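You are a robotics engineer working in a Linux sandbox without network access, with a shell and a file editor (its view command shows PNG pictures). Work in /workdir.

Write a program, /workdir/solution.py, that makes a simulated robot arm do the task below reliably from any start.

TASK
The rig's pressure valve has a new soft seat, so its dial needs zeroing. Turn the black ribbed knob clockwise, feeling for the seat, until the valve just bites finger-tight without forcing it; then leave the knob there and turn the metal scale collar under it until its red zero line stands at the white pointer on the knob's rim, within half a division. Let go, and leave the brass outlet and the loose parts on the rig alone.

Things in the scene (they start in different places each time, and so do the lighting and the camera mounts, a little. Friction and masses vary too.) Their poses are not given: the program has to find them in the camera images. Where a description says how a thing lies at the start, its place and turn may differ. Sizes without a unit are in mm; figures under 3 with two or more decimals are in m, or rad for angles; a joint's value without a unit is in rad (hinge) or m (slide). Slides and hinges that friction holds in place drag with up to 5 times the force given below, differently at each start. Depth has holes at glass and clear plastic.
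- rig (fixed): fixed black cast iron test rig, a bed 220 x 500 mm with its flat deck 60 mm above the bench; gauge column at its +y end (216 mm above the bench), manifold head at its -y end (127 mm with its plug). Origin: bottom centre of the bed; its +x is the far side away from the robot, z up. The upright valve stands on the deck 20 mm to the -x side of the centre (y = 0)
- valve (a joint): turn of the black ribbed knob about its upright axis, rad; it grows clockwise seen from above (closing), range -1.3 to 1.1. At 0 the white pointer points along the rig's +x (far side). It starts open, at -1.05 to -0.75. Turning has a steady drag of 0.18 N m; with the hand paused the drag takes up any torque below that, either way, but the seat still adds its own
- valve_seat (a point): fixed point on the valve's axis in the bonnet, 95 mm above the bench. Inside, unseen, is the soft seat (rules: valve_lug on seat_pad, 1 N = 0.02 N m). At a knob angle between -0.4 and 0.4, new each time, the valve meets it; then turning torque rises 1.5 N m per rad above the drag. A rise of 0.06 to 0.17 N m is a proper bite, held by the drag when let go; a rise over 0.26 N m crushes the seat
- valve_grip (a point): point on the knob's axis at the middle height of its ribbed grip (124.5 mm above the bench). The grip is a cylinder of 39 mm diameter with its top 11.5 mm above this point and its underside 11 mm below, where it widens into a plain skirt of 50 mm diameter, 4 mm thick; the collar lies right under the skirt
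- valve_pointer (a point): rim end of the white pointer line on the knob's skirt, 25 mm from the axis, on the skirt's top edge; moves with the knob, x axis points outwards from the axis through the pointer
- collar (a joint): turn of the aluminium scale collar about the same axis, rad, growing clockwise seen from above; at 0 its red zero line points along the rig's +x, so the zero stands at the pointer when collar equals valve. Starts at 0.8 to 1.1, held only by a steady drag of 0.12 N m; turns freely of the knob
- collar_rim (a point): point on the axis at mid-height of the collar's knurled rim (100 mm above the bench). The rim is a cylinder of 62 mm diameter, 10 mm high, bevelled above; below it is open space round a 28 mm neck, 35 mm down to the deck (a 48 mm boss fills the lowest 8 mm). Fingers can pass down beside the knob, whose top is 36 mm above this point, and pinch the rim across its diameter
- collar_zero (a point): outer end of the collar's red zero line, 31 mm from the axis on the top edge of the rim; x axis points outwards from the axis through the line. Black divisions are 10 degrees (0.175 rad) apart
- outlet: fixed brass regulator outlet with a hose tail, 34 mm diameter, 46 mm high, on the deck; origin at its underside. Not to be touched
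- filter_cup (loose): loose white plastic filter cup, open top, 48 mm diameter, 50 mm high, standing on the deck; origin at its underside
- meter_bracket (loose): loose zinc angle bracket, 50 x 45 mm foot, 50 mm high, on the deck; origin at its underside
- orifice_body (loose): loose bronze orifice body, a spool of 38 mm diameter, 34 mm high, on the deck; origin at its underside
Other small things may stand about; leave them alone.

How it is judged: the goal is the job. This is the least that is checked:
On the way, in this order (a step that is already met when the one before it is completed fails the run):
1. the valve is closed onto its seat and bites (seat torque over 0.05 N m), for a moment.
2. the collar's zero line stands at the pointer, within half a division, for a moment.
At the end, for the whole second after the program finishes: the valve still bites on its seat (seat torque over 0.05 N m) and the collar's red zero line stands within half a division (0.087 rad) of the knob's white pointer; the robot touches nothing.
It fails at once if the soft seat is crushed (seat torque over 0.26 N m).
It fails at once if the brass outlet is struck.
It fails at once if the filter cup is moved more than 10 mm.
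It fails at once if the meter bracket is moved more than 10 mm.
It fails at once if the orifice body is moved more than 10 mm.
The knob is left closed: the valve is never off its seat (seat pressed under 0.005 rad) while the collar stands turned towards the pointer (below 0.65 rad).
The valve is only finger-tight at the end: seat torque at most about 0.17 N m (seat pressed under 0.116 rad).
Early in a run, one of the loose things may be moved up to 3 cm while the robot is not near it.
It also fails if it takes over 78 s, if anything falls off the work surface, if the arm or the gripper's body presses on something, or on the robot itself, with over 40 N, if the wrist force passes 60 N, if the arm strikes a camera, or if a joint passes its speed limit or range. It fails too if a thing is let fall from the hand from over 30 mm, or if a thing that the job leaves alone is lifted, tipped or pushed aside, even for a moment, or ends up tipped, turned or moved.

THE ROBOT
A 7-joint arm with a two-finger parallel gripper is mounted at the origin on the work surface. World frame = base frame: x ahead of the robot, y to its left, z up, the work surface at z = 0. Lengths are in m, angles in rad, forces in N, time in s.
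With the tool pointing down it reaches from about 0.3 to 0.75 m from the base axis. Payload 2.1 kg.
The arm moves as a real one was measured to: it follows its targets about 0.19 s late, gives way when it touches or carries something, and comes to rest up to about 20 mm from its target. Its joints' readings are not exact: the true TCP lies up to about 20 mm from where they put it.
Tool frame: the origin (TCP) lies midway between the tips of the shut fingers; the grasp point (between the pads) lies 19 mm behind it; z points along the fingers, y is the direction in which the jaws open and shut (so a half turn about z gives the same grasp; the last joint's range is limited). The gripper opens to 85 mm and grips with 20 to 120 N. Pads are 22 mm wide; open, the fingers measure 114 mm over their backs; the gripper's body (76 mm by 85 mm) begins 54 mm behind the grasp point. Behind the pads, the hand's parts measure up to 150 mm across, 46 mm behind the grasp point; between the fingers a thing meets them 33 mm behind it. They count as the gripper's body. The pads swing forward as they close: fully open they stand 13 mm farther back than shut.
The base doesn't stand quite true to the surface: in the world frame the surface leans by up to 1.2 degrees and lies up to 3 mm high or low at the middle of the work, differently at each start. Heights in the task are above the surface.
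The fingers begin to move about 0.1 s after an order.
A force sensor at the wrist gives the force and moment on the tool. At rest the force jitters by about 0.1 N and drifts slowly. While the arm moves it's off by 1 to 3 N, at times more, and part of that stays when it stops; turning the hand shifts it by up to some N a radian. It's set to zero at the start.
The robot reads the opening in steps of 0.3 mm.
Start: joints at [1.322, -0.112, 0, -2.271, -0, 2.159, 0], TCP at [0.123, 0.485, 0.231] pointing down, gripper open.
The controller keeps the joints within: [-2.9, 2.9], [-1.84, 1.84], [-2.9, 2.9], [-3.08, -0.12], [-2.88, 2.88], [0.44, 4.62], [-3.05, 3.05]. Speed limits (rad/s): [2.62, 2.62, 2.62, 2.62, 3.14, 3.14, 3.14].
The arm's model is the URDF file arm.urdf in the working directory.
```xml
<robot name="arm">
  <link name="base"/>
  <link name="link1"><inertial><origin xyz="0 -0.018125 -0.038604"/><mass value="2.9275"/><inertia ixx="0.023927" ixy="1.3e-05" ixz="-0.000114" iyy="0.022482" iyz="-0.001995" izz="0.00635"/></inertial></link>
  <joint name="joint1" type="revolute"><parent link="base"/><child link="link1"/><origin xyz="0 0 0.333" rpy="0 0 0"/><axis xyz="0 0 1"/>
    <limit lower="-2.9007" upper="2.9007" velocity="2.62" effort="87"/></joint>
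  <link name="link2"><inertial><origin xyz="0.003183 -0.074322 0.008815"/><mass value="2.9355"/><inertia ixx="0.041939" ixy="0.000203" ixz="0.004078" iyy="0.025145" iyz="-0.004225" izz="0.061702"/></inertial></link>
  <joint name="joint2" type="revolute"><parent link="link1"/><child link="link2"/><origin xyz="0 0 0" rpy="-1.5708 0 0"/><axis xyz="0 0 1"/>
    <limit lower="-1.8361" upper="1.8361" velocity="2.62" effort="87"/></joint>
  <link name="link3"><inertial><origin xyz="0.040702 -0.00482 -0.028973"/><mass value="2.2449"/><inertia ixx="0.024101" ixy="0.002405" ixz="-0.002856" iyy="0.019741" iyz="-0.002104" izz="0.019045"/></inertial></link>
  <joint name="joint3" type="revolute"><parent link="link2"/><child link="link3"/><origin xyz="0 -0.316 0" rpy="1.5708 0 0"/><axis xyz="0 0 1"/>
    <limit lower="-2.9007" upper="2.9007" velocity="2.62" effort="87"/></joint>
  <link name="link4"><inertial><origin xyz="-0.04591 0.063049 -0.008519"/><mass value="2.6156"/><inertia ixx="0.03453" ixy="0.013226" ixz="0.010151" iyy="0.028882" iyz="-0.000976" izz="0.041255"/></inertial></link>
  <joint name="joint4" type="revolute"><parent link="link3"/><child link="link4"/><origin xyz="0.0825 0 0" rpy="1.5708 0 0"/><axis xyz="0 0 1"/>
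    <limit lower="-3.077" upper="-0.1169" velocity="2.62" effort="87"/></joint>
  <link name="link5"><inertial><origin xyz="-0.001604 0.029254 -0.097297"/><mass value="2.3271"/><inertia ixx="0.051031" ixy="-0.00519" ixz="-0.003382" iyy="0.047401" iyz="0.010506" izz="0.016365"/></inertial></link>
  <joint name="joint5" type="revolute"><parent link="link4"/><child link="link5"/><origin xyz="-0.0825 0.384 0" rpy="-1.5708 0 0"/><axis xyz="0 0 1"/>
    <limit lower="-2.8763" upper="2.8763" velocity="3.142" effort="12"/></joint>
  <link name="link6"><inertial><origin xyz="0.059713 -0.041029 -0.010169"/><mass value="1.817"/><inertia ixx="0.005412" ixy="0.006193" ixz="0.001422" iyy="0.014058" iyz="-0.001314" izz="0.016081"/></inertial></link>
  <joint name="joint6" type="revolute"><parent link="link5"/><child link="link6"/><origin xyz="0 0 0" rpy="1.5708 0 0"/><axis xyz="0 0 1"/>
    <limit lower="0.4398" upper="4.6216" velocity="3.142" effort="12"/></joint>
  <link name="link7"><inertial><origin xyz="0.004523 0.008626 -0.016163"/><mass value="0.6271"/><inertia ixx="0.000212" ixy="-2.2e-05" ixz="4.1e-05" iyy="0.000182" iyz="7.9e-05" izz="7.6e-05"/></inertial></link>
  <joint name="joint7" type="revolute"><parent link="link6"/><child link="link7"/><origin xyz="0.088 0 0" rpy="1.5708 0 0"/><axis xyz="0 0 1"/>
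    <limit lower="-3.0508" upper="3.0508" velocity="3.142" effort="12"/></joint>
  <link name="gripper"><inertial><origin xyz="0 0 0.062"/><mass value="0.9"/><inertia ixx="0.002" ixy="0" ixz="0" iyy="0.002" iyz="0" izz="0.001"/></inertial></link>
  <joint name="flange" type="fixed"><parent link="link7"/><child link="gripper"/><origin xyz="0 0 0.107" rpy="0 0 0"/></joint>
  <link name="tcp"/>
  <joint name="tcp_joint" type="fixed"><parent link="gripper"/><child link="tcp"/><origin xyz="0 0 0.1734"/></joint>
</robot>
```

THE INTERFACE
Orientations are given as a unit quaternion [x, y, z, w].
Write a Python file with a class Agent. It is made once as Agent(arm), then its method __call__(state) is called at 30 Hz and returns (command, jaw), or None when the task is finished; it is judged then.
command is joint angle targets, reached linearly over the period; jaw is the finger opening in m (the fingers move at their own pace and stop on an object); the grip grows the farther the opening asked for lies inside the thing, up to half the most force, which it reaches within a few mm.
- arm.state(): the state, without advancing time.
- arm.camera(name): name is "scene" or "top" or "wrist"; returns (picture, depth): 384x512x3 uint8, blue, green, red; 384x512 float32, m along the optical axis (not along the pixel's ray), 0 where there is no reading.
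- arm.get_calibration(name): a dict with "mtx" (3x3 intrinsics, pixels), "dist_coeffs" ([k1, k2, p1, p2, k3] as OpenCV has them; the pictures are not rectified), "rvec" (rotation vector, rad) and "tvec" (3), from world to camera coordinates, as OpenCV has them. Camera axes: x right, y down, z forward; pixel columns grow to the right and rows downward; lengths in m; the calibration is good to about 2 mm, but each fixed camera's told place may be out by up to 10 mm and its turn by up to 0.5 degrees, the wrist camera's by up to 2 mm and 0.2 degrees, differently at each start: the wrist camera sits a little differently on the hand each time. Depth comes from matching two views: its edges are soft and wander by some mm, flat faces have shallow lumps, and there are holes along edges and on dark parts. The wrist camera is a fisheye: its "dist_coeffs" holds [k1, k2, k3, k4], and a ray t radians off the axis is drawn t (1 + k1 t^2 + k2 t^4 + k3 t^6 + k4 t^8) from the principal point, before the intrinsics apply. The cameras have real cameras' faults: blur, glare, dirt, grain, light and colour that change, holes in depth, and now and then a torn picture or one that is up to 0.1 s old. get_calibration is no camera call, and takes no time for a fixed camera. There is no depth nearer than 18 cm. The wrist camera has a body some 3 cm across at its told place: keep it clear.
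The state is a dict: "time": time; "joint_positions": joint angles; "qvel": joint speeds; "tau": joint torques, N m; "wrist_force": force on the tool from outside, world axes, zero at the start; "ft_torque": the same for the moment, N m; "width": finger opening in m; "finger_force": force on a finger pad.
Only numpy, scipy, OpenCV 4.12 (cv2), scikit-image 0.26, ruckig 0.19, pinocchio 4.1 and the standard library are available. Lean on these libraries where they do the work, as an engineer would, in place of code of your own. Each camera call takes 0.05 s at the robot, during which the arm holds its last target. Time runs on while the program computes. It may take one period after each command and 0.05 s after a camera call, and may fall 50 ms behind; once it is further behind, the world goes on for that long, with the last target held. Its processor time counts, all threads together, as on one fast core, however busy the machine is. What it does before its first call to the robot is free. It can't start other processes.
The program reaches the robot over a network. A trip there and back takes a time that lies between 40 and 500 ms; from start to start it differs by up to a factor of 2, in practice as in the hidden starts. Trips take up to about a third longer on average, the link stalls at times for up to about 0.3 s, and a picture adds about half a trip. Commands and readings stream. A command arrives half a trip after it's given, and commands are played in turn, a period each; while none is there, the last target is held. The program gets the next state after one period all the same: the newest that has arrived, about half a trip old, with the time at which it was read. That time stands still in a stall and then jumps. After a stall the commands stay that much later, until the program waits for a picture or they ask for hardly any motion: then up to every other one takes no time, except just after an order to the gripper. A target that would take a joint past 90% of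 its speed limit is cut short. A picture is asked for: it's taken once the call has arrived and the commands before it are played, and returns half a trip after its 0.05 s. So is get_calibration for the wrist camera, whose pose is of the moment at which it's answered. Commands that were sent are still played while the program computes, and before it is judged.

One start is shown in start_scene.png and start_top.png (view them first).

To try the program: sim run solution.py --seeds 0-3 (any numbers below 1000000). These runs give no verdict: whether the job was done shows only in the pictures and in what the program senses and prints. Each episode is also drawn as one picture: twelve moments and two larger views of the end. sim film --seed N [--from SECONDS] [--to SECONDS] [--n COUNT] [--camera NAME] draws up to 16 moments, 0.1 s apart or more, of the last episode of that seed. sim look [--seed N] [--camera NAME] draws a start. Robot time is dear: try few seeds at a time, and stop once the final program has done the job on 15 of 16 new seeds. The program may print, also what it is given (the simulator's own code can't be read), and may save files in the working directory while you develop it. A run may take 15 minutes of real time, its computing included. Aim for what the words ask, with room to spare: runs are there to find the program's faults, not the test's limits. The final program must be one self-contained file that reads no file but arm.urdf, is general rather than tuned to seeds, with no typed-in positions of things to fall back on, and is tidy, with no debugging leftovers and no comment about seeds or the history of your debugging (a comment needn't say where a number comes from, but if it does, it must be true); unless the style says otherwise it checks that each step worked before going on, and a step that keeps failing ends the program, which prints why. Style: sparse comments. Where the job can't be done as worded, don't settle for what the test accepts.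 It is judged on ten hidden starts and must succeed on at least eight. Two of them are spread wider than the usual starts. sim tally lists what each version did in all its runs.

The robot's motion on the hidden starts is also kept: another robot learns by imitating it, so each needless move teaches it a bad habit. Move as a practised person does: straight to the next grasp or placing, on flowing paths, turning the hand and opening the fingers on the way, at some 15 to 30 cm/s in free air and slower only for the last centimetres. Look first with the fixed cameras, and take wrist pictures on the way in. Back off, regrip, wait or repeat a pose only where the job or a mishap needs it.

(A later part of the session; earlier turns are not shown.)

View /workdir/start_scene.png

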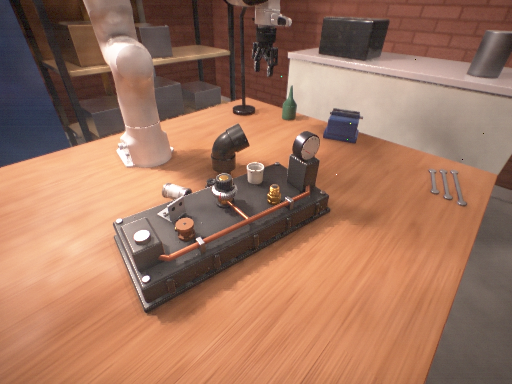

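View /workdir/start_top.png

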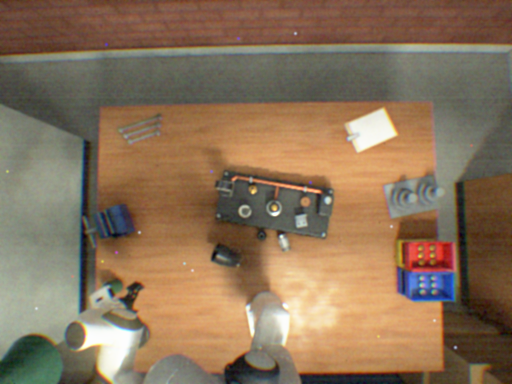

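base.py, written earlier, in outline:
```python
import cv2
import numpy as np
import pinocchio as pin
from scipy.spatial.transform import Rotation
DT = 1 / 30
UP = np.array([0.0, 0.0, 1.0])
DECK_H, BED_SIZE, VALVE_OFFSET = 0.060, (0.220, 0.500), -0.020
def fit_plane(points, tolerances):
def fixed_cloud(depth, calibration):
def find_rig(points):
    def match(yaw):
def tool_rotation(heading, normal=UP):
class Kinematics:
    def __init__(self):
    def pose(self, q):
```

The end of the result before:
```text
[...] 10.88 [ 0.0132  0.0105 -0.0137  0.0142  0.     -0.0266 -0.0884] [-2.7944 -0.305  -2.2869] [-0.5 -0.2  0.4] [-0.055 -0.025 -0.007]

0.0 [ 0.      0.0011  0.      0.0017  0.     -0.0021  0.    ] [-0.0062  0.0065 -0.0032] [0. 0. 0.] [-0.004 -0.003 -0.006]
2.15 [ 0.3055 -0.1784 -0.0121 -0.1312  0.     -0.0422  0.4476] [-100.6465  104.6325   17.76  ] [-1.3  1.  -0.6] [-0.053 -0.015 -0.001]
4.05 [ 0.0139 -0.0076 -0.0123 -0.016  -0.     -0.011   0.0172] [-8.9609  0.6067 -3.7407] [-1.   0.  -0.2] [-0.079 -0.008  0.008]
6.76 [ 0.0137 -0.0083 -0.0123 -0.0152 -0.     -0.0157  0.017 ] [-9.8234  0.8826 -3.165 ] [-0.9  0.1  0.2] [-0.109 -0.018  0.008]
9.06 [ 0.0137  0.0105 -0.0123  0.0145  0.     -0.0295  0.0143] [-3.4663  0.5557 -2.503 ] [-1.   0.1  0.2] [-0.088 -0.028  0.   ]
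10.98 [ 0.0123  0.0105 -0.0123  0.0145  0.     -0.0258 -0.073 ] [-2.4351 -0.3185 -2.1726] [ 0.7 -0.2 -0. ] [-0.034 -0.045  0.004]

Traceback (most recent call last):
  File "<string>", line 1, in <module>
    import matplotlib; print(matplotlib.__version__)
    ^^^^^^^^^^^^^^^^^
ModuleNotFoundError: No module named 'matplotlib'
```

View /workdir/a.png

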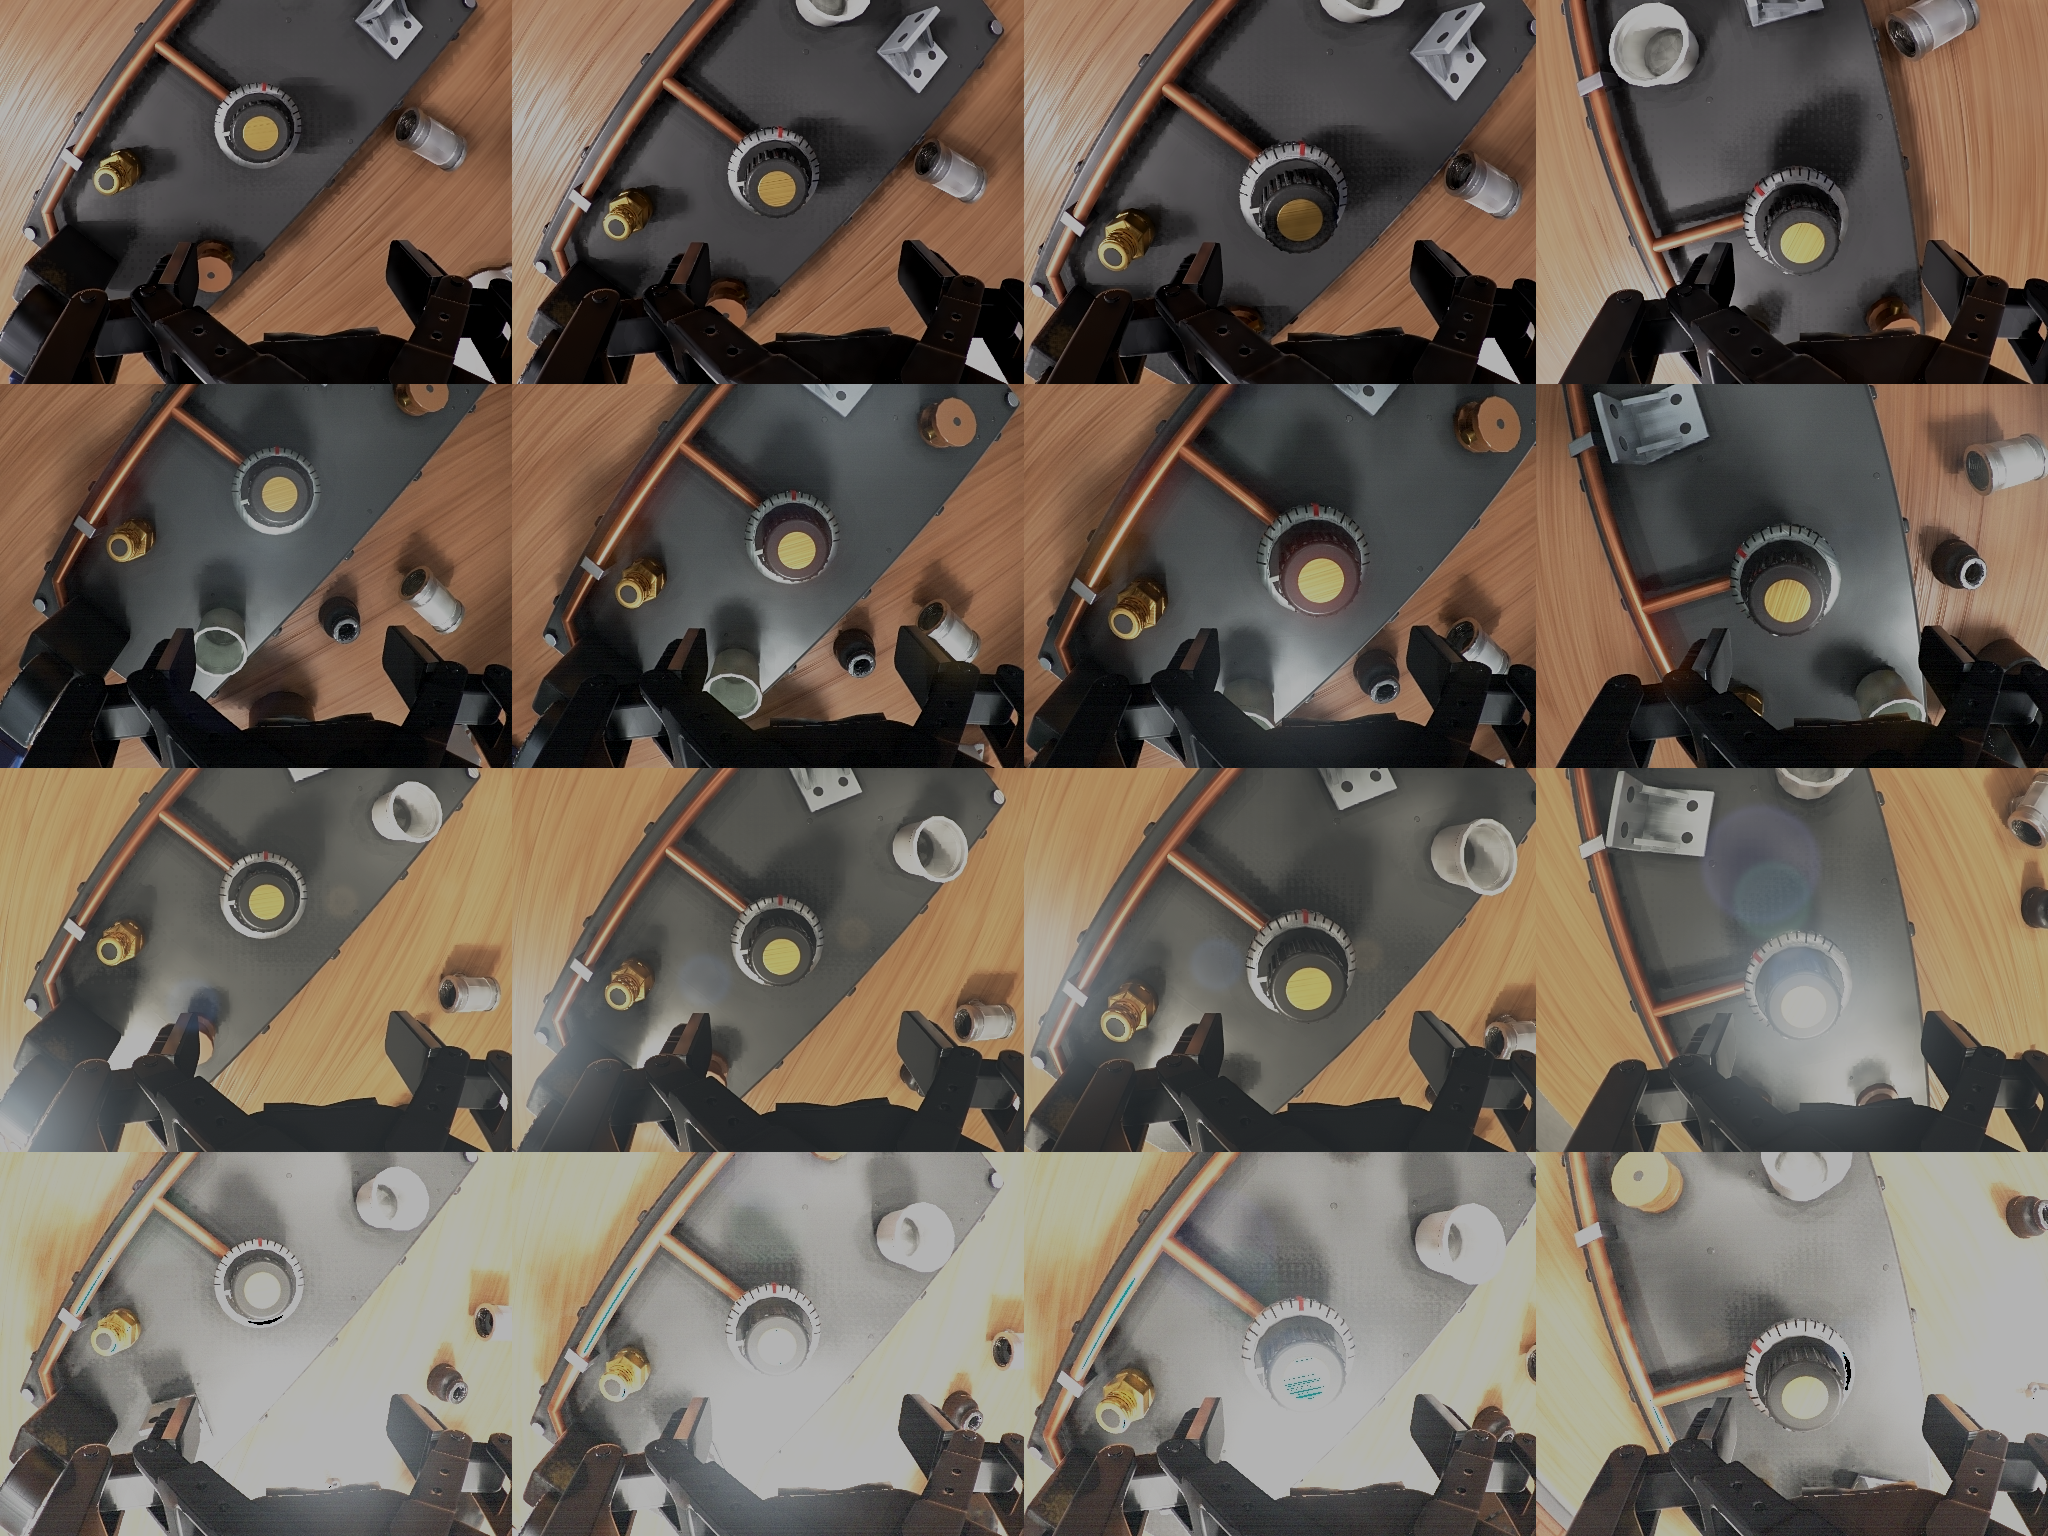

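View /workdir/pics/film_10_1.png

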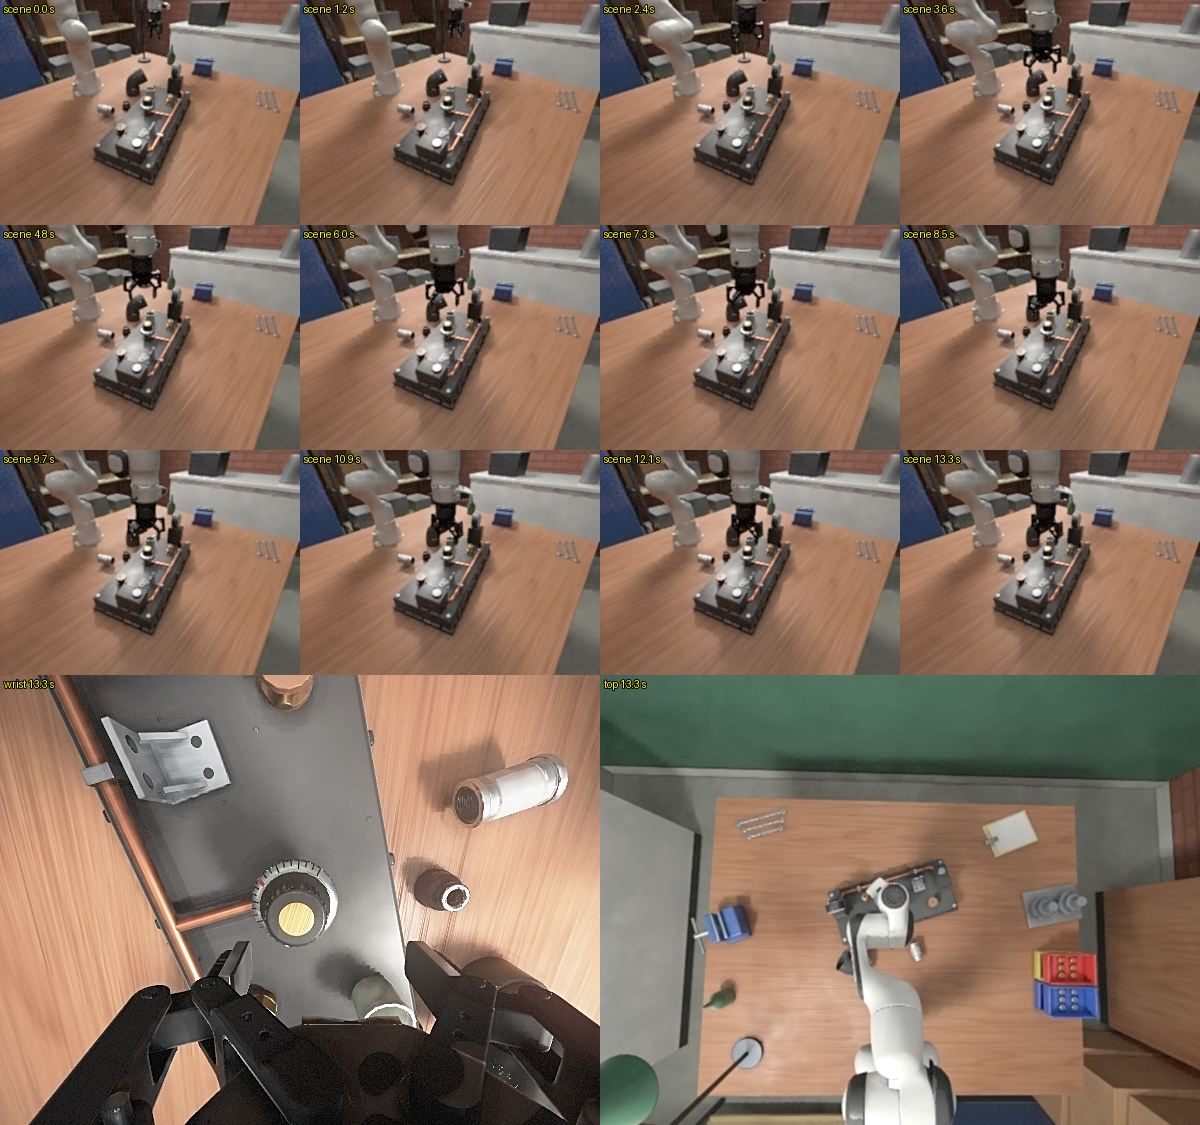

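```bash
cd /workdir; cat > an3.py <<'E'
from base import *
import pickle,glob
np.set_printoptions(precision=4,suppress=True,linewidth=150)
k=Kinematics();R=[];D=[]
for f in sorted(glob.glob('d/p2*')):
    log,pics,axis,yaw=pickle.load(open(f,'rb'))
    r=[];dd=[]
    for im,dep,st,c in pics:
        v,u=np.mgrid[:384,:512]
        xy=cv2.fisheye.undistortPoints(np.c_[u.ravel(),v.ravel()].astype(float)[:,None],c['mtx'],c['dist_coeffs'])[:,0]
        P=np.c_[xy,np.ones(len(xy))]*dep.reshape(-1,1)
        W=(P-c['tvec'])@cv2.Rodrigues(c['rvec'])[0]
        ok=dep.ravel()>0
        L=(W[:,:2]-axis)@np.array([[np.cos(yaw),-np.sin(yaw)],[np.sin(yaw),np.cos(yaw)]])
        pl=fit_plane(W[ok&(abs(L[:,0]-.01)<.08)&(abs(L[:,1])<.17)],(.01,.005,.003))
        pb=fit_plane(W[ok&(abs(W[:,2])<.03)&(abs(L).max(1)<.3)],(.01,.005,.003))
        z=W[:,2]-W[:,:2]@pl[:2]-pl[2]
        top=ok&(z>.068)&(z<.09)&(np.hypot(*L.T)<.05)
        print(pl[:2],pb[:2],'deck',round(pl@np.r_[axis,1],4),'bench',round(pb@np.r_[axis,1],4),top.sum(),W[top].mean(0) if top.any() else '',np.median(z[top]) if top.any() else '')
        h=cv2.applyColorMap(np.clip((z.reshape(384,512)+.01)/.1*255,0,255).astype('u1'),cv2.COLORMAP_TURBO);h[dep==0]=0
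        dd.append(h)
        p=cv2.fisheye.projectPoints(np.r_[axis,.11][None,None],c['rvec'],c['tvec'],c['mtx'],c['dist_coeffs'])[0].ravel().astype(int)
        r.append(cv2.resize(im[p[1]-70:p[1]+70,p[0]-80:p[0]+80],None,fx=3,fy=3,interpolation=cv2.INTER_CUBIC))
    R.append(np.hstack(r));D.append(np.hstack(dd));print(axis)
cv2.imwrite('a.png',np.vstack(R));cv2.imwrite('b.png',np.vstack(D))
E
python an3.py
```

View /workdir/a.png

View /workdir/b.png

```text
[ 0.0526 -0.0093] [ 0.0524 -0.009 ] deck 0.0645 bench 0.0043 2764 [0.4579 0.0268 0.1412] 0.0761780261877765
[ 0.0513 -0.0103] [ 0.0514 -0.01  ] deck 0.0636 bench 0.0035 3066 [0.4575 0.0261 0.1402] 0.076060563144171
[ 0.0517 -0.0089] [ 0.041  -0.0113] deck 0.0634 bench 0.0058 0  
[ 0.0531 -0.0092] [ 0.053  -0.0094] deck 0.0634 bench 0.0033 0  
[0.445  0.0288]
[ 0.0153 -0.0193] [ 0.0148 -0.0195] deck 0.0678 bench 0.0078 2893 [0.5053 0.0061 0.1446] 0.07640236497670486
[ 0.0149 -0.0201] [ 0.014  -0.0202] deck 0.0669 bench 0.007 3391 [0.505  0.0054 0.1436] 0.0763429389379903
[ 0.0147 -0.0189] [ 0.0141 -0.0188] deck 0.0667 bench 0.0068 0  
[ 0.0168 -0.019 ] [ 0.0154 -0.0185] deck 0.0666 bench 0.0067 0  
[0.486  0.0188]
[ 0.0302 -0.0143] [ 0.0301 -0.0142] deck 0.066 bench 0.006 2854 [ 0.5892 -0.0957  0.1427] 0.07641783838877599
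[ 0.0288 -0.0154] [ 0.029  -0.0154] deck 0.0651 bench 0.0051 3223 [ 0.5885 -0.0964  0.1417] 0.07636540584614335
[ 0.0293 -0.0146] [ 0.0291 -0.0144] deck 0.065 bench 0.005 0  
[ 0.0301 -0.0136] [ 0.0294 -0.0126] deck 0.065 bench 0.005 0  
[ 0.5808 -0.0844]
[ 0.0333 -0.0113] [ 0.0332 -0.0113] deck 0.0722 bench 0.0125 2865 [ 0.6057 -0.0286  0.1485] 0.07600360453582591
[ 0.0322 -0.0127] [ 0.0319 -0.0125] deck 0.0712 bench 0.0116 3272 [ 0.6047 -0.0298  0.1474] 0.0760061629989875
[ 0.0322 -0.0117] [ 0.032  -0.0113] deck 0.0709 bench 0.0113 0  
[ 0.0329 -0.0141] [ 0.0329 -0.014 ] deck 0.0709 bench 0.0112 0  
[ 0.5962 -0.0182]
```

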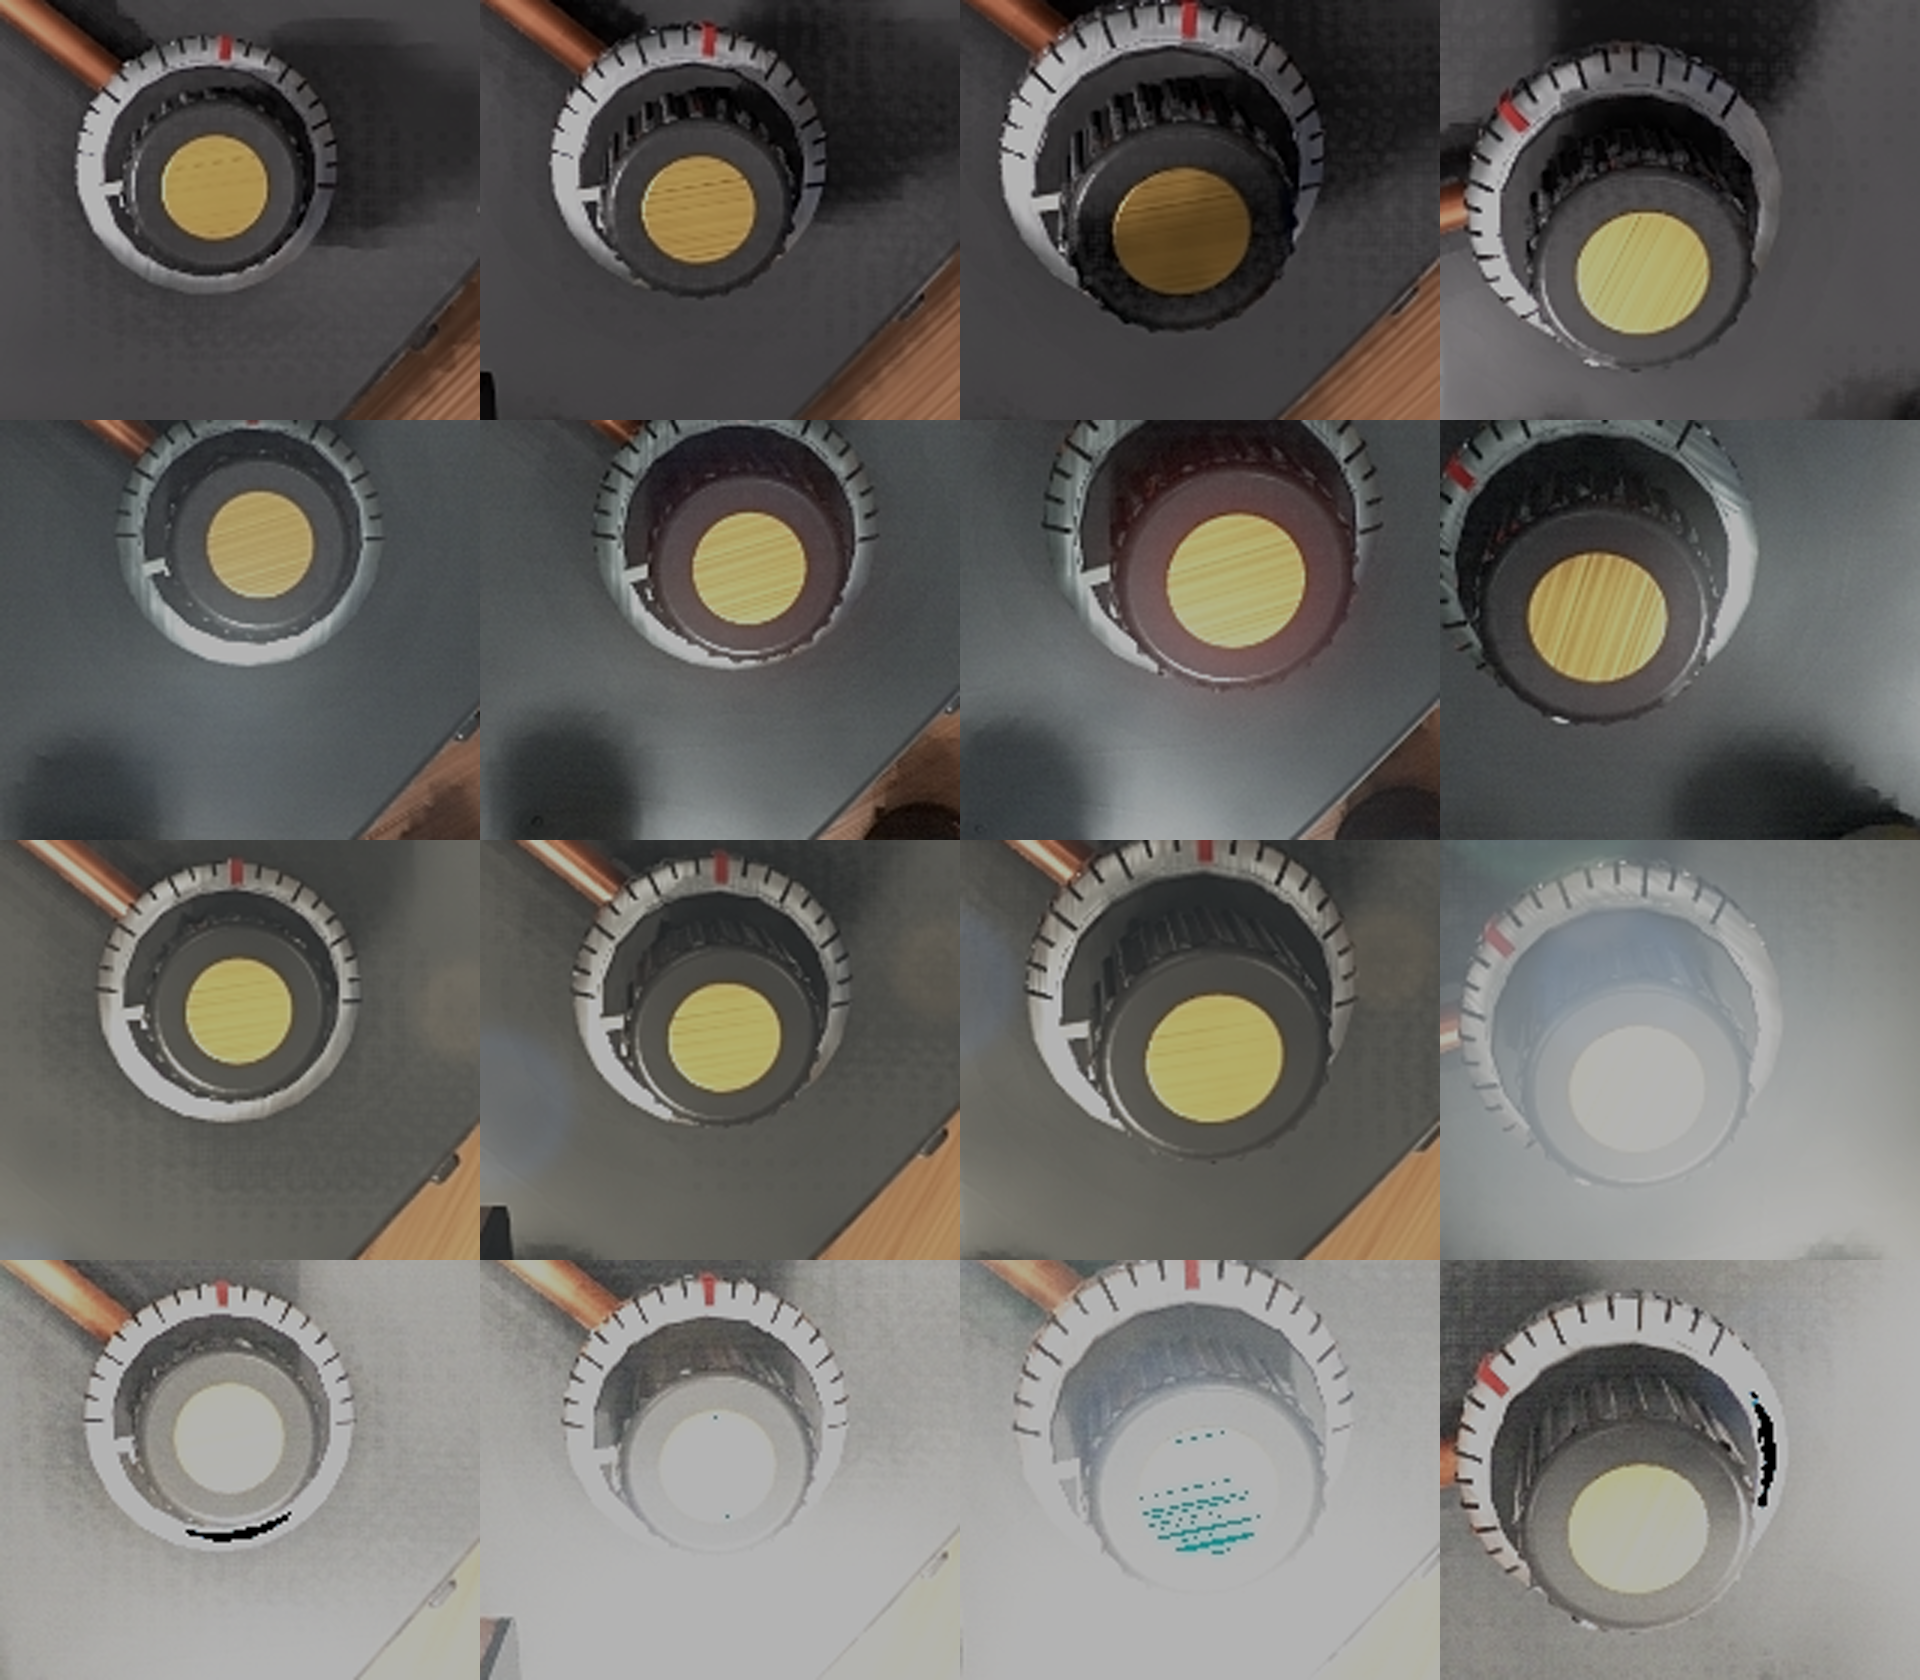

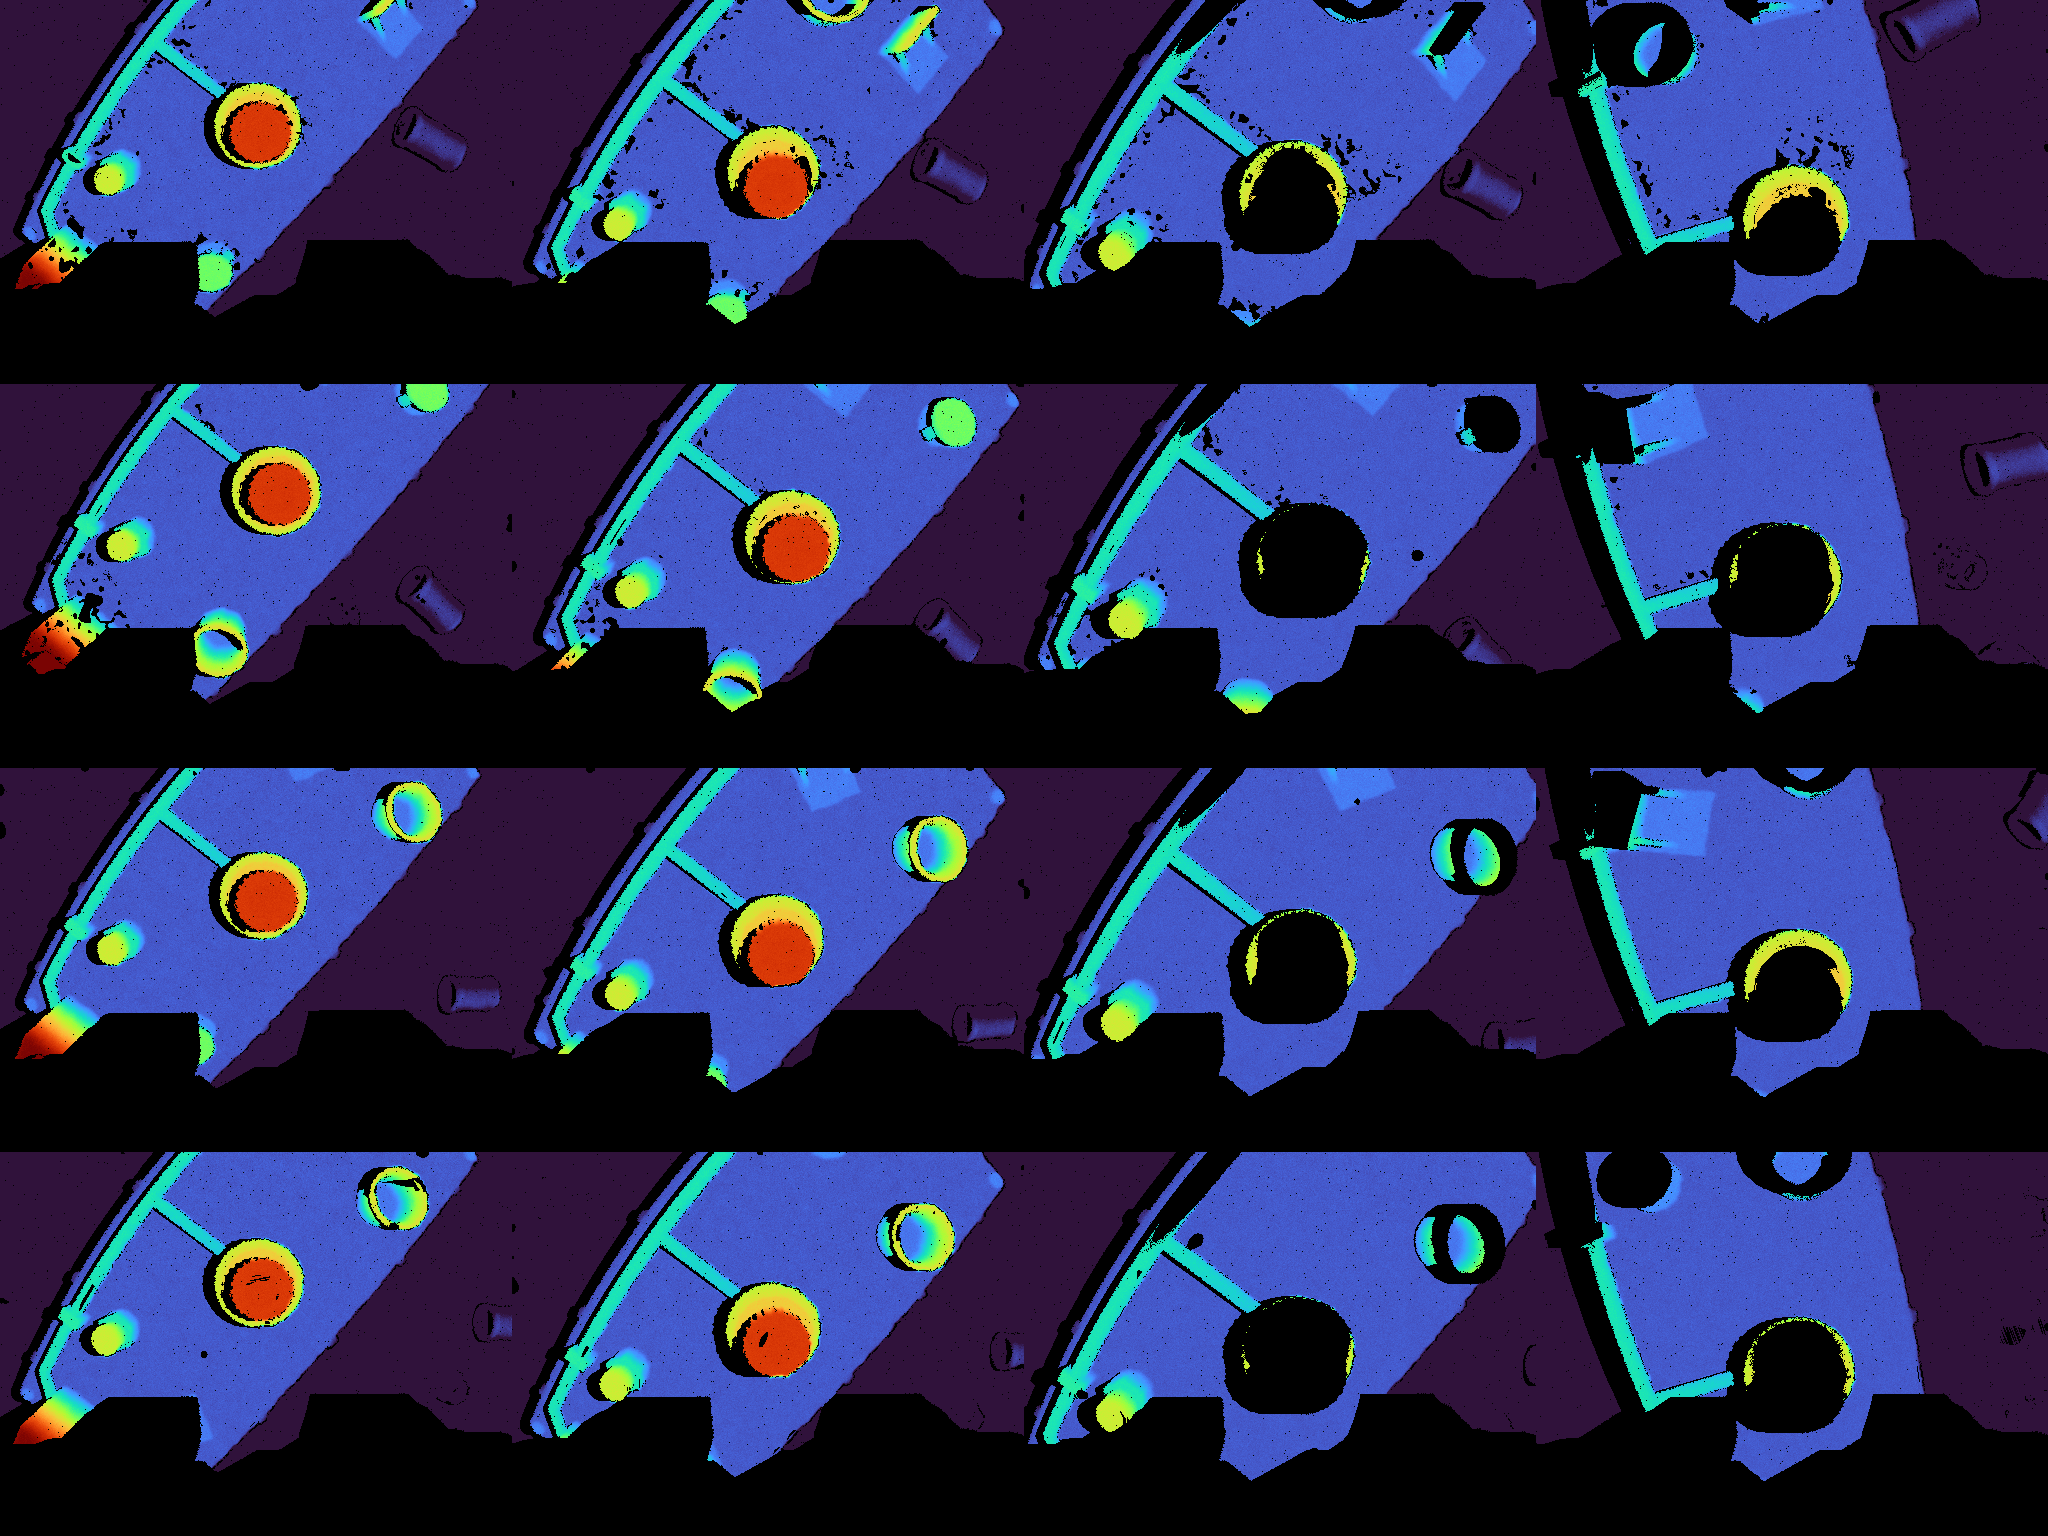

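```bash
cd /workdir; cat > an4.py <<'E'
from base import *
import pickle,glob
np.set_printoptions(precision=3,suppress=True,linewidth=170)
k=Kinematics();A=[];b=[];stops=[]
fs=sorted(glob.glob('d/p2*'))
for n,f in enumerate(fs):
    log,pics,axis,yaw=pickle.load(open(f,'rb'))
    t=np.array([s['time'] for s,_ in log]);print('dt',np.percentile(np.diff(t),[1,10,50,90,99]),'ftnoise',np.std([s['ft_torque'] for s,_ in log[-10:]],0),np.std([s['joint_positions'] for s,_ in log[-4:]],0)*1e3)
    for i,(st,qc) in enumerate(log):
        if i>12 and np.abs(log[i-12][1]-qc).max()<1e-4 or i<3:
            q=st['joint_positions'];e=qc-q if i>3 else log[0][1]*0
            J=pin.computeFrameJacobian(k.model,k.data,q,k.model.getFrameId('gripper'),pin.LOCAL_WORLD_ALIGNED)
            g=pin.computeGeneralizedGravity(k.model,k.data,q)
            if np.abs(st['qvel']).max()<.006:
                B=np.zeros((7,7*len(fs)));B[:,7*n:7*n+7]=np.eye(7)
                A.append(np.c_[np.diag(e),J[:3].T@J[:3]@e,J[3:].T@J[3:]@e,B]);b.append(st['tau']-g)
            if i==len(log)-1 or (i>3 and np.abs(log[i+1][1]-qc).max()>1e-7 and np.abs(log[i-1][1]-qc).max()==0):
                K=np.diag([40,30,50,25,35,25,10])+J.T@np.diag([750]*3+[15]*3)@J
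                K2=np.diag([40,30,50,25,35,25,10])+J.T@np.diag([400]*3+[15]*3)@J
                print(K@e,K2@e,np.mean([s['tau'] for s,_ in log[i-6:i]],0)-g)
x=np.linalg.lstsq(np.vstack(A),np.hstack(b),rcond=None)[0];print(x[:9])
E
python an4.py
```

```text
dt [0.008 0.025 0.033 0.042 0.262] ftnoise [0.008 0.006 0.007] [0.007 0.013 0.012 0.008 0.02  0.01  0.015]
[-1.031 -0.82   0.21   3.091 -0.22   1.499 -0.412] [-0.748 -0.44   0.488  1.962 -0.198  1.158 -0.412] [-0.807 -0.944  0.361  1.612 -0.204  1.059 -0.462]
[-1.08  -0.947  0.153  3.039 -0.207  1.472 -0.41 ] [-0.773 -0.526  0.455  1.928 -0.189  1.145 -0.41 ] [-0.863 -0.997  0.321  1.54  -0.205  1.041 -0.457]
[-1.079 -0.84   0.149  0.41  -0.191  1.239 -0.413] [-0.77  -0.707  0.454  0.284 -0.183  1.212 -0.413] [-0.887 -1.114  0.317 -0.16  -0.206  1.108 -0.451]
[-0.945 -0.672  0.142  0.148  0.202  1.035  0.509] [-0.881 -0.591  0.206  0.117  0.204  1.033  0.509] [-0.988 -0.993  0.072 -0.333  0.179  0.93   0.455]
dt [0.008 0.025 0.033 0.042 0.243] ftnoise [0.013 0.007 0.009] [0.018 0.014 0.015 0.012 0.01  0.014 0.013]
[-0.969 -1.099  0.242  3.149 -0.206  1.513 -0.415] [-0.7   -0.625  0.509  1.997 -0.186  1.171 -0.415] [-0.736 -0.226  0.433  2.03  -0.169  1.151 -0.459]
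[-1.105 -1.21   0.116  3.097 -0.195  1.486 -0.414] [-0.78  -0.695  0.441  1.964 -0.177  1.155 -0.414] [-0.802 -0.308  0.395  2.006 -0.167  1.134 -0.458]
[-1.121 -1.285  0.101  0.595 -0.179  1.278 -0.415] [-0.788 -0.987  0.434  0.376 -0.169  1.237 -0.415] [-0.818 -0.626  0.394  0.431 -0.167  1.213 -0.453]
[-0.902 -1.158  0.179  0.402  0.212  1.121  0.508] [-0.855 -0.9    0.226  0.252  0.214  1.099  0.508] [-0.884 -0.517  0.188  0.292  0.207  1.065  0.458]
dt [0.008 0.025 0.033 0.042 0.324] ftnoise [0.009 0.007 0.009] [0.011 0.011 0.007 0.015 0.01  0.014 0.034]
[-0.7   -1.537  0.591  3.075 -0.138  1.295 -0.408] [-0.542 -0.859  0.747  1.96  -0.127  0.965 -0.408] [-1.044 -0.943  0.325  1.815 -0.118  0.901 -0.462]
[-0.737 -1.465  0.554  3.042 -0.131  1.437 -0.404] [-0.562 -0.831  0.726  1.955 -0.12   1.109 -0.404] [-1.086 -0.88   0.308  1.792 -0.114  1.041 -0.458]
[-0.766 -1.835  0.531  0.677 -0.123  1.236 -0.401] [-0.579 -1.309  0.715  0.378 -0.115  1.192 -0.401] [-1.137 -1.332  0.296  0.204 -0.116  1.125 -0.45 ]
[-0.785 -1.638  0.446  0.423  0.237  1.026  0.512] [-0.808 -1.177  0.425  0.216  0.236  1.007  0.512] [-1.37  -1.187  0.002  0.033  0.226  0.936  0.457]
dt [0.001 0.025 0.033 0.05  0.254] ftnoise [0.005 0.007 0.011] [0.003 0.02  0.004 0.009 0.014 0.014 0.031]
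[-0.784 -1.497  0.398  3.027 -0.137  1.266 -0.404] [-0.569 -0.828  0.609  1.937 -0.121  0.94  -0.404] [-0.979 -0.854  0.286  1.811 -0.111  0.878 -0.461]
[-0.74  -1.412  0.437  2.996 -0.129  1.418 -0.403] [-0.541 -0.795  0.632  1.933 -0.116  1.093 -0.403] [-0.978 -0.797  0.308  1.801 -0.115  1.031 -0.46 ]
[-0.775 -1.802  0.405  0.62  -0.125  1.203 -0.4  ] [-0.561 -1.286  0.614  0.339 -0.115  1.164 -0.4  ] [-1.02  -1.269  0.293  0.194 -0.12   1.104 -0.452]
[-0.879 -1.601  0.252  0.361  0.229  0.983  0.511] [-0.841 -1.152  0.289  0.173  0.231  0.97   0.511] [-1.295 -1.112 -0.035  0.009  0.224  0.903  0.456]
[ 59.094  25.353  29.693  33.703  17.964  22.795  10.826 312.597  13.83 ]
```

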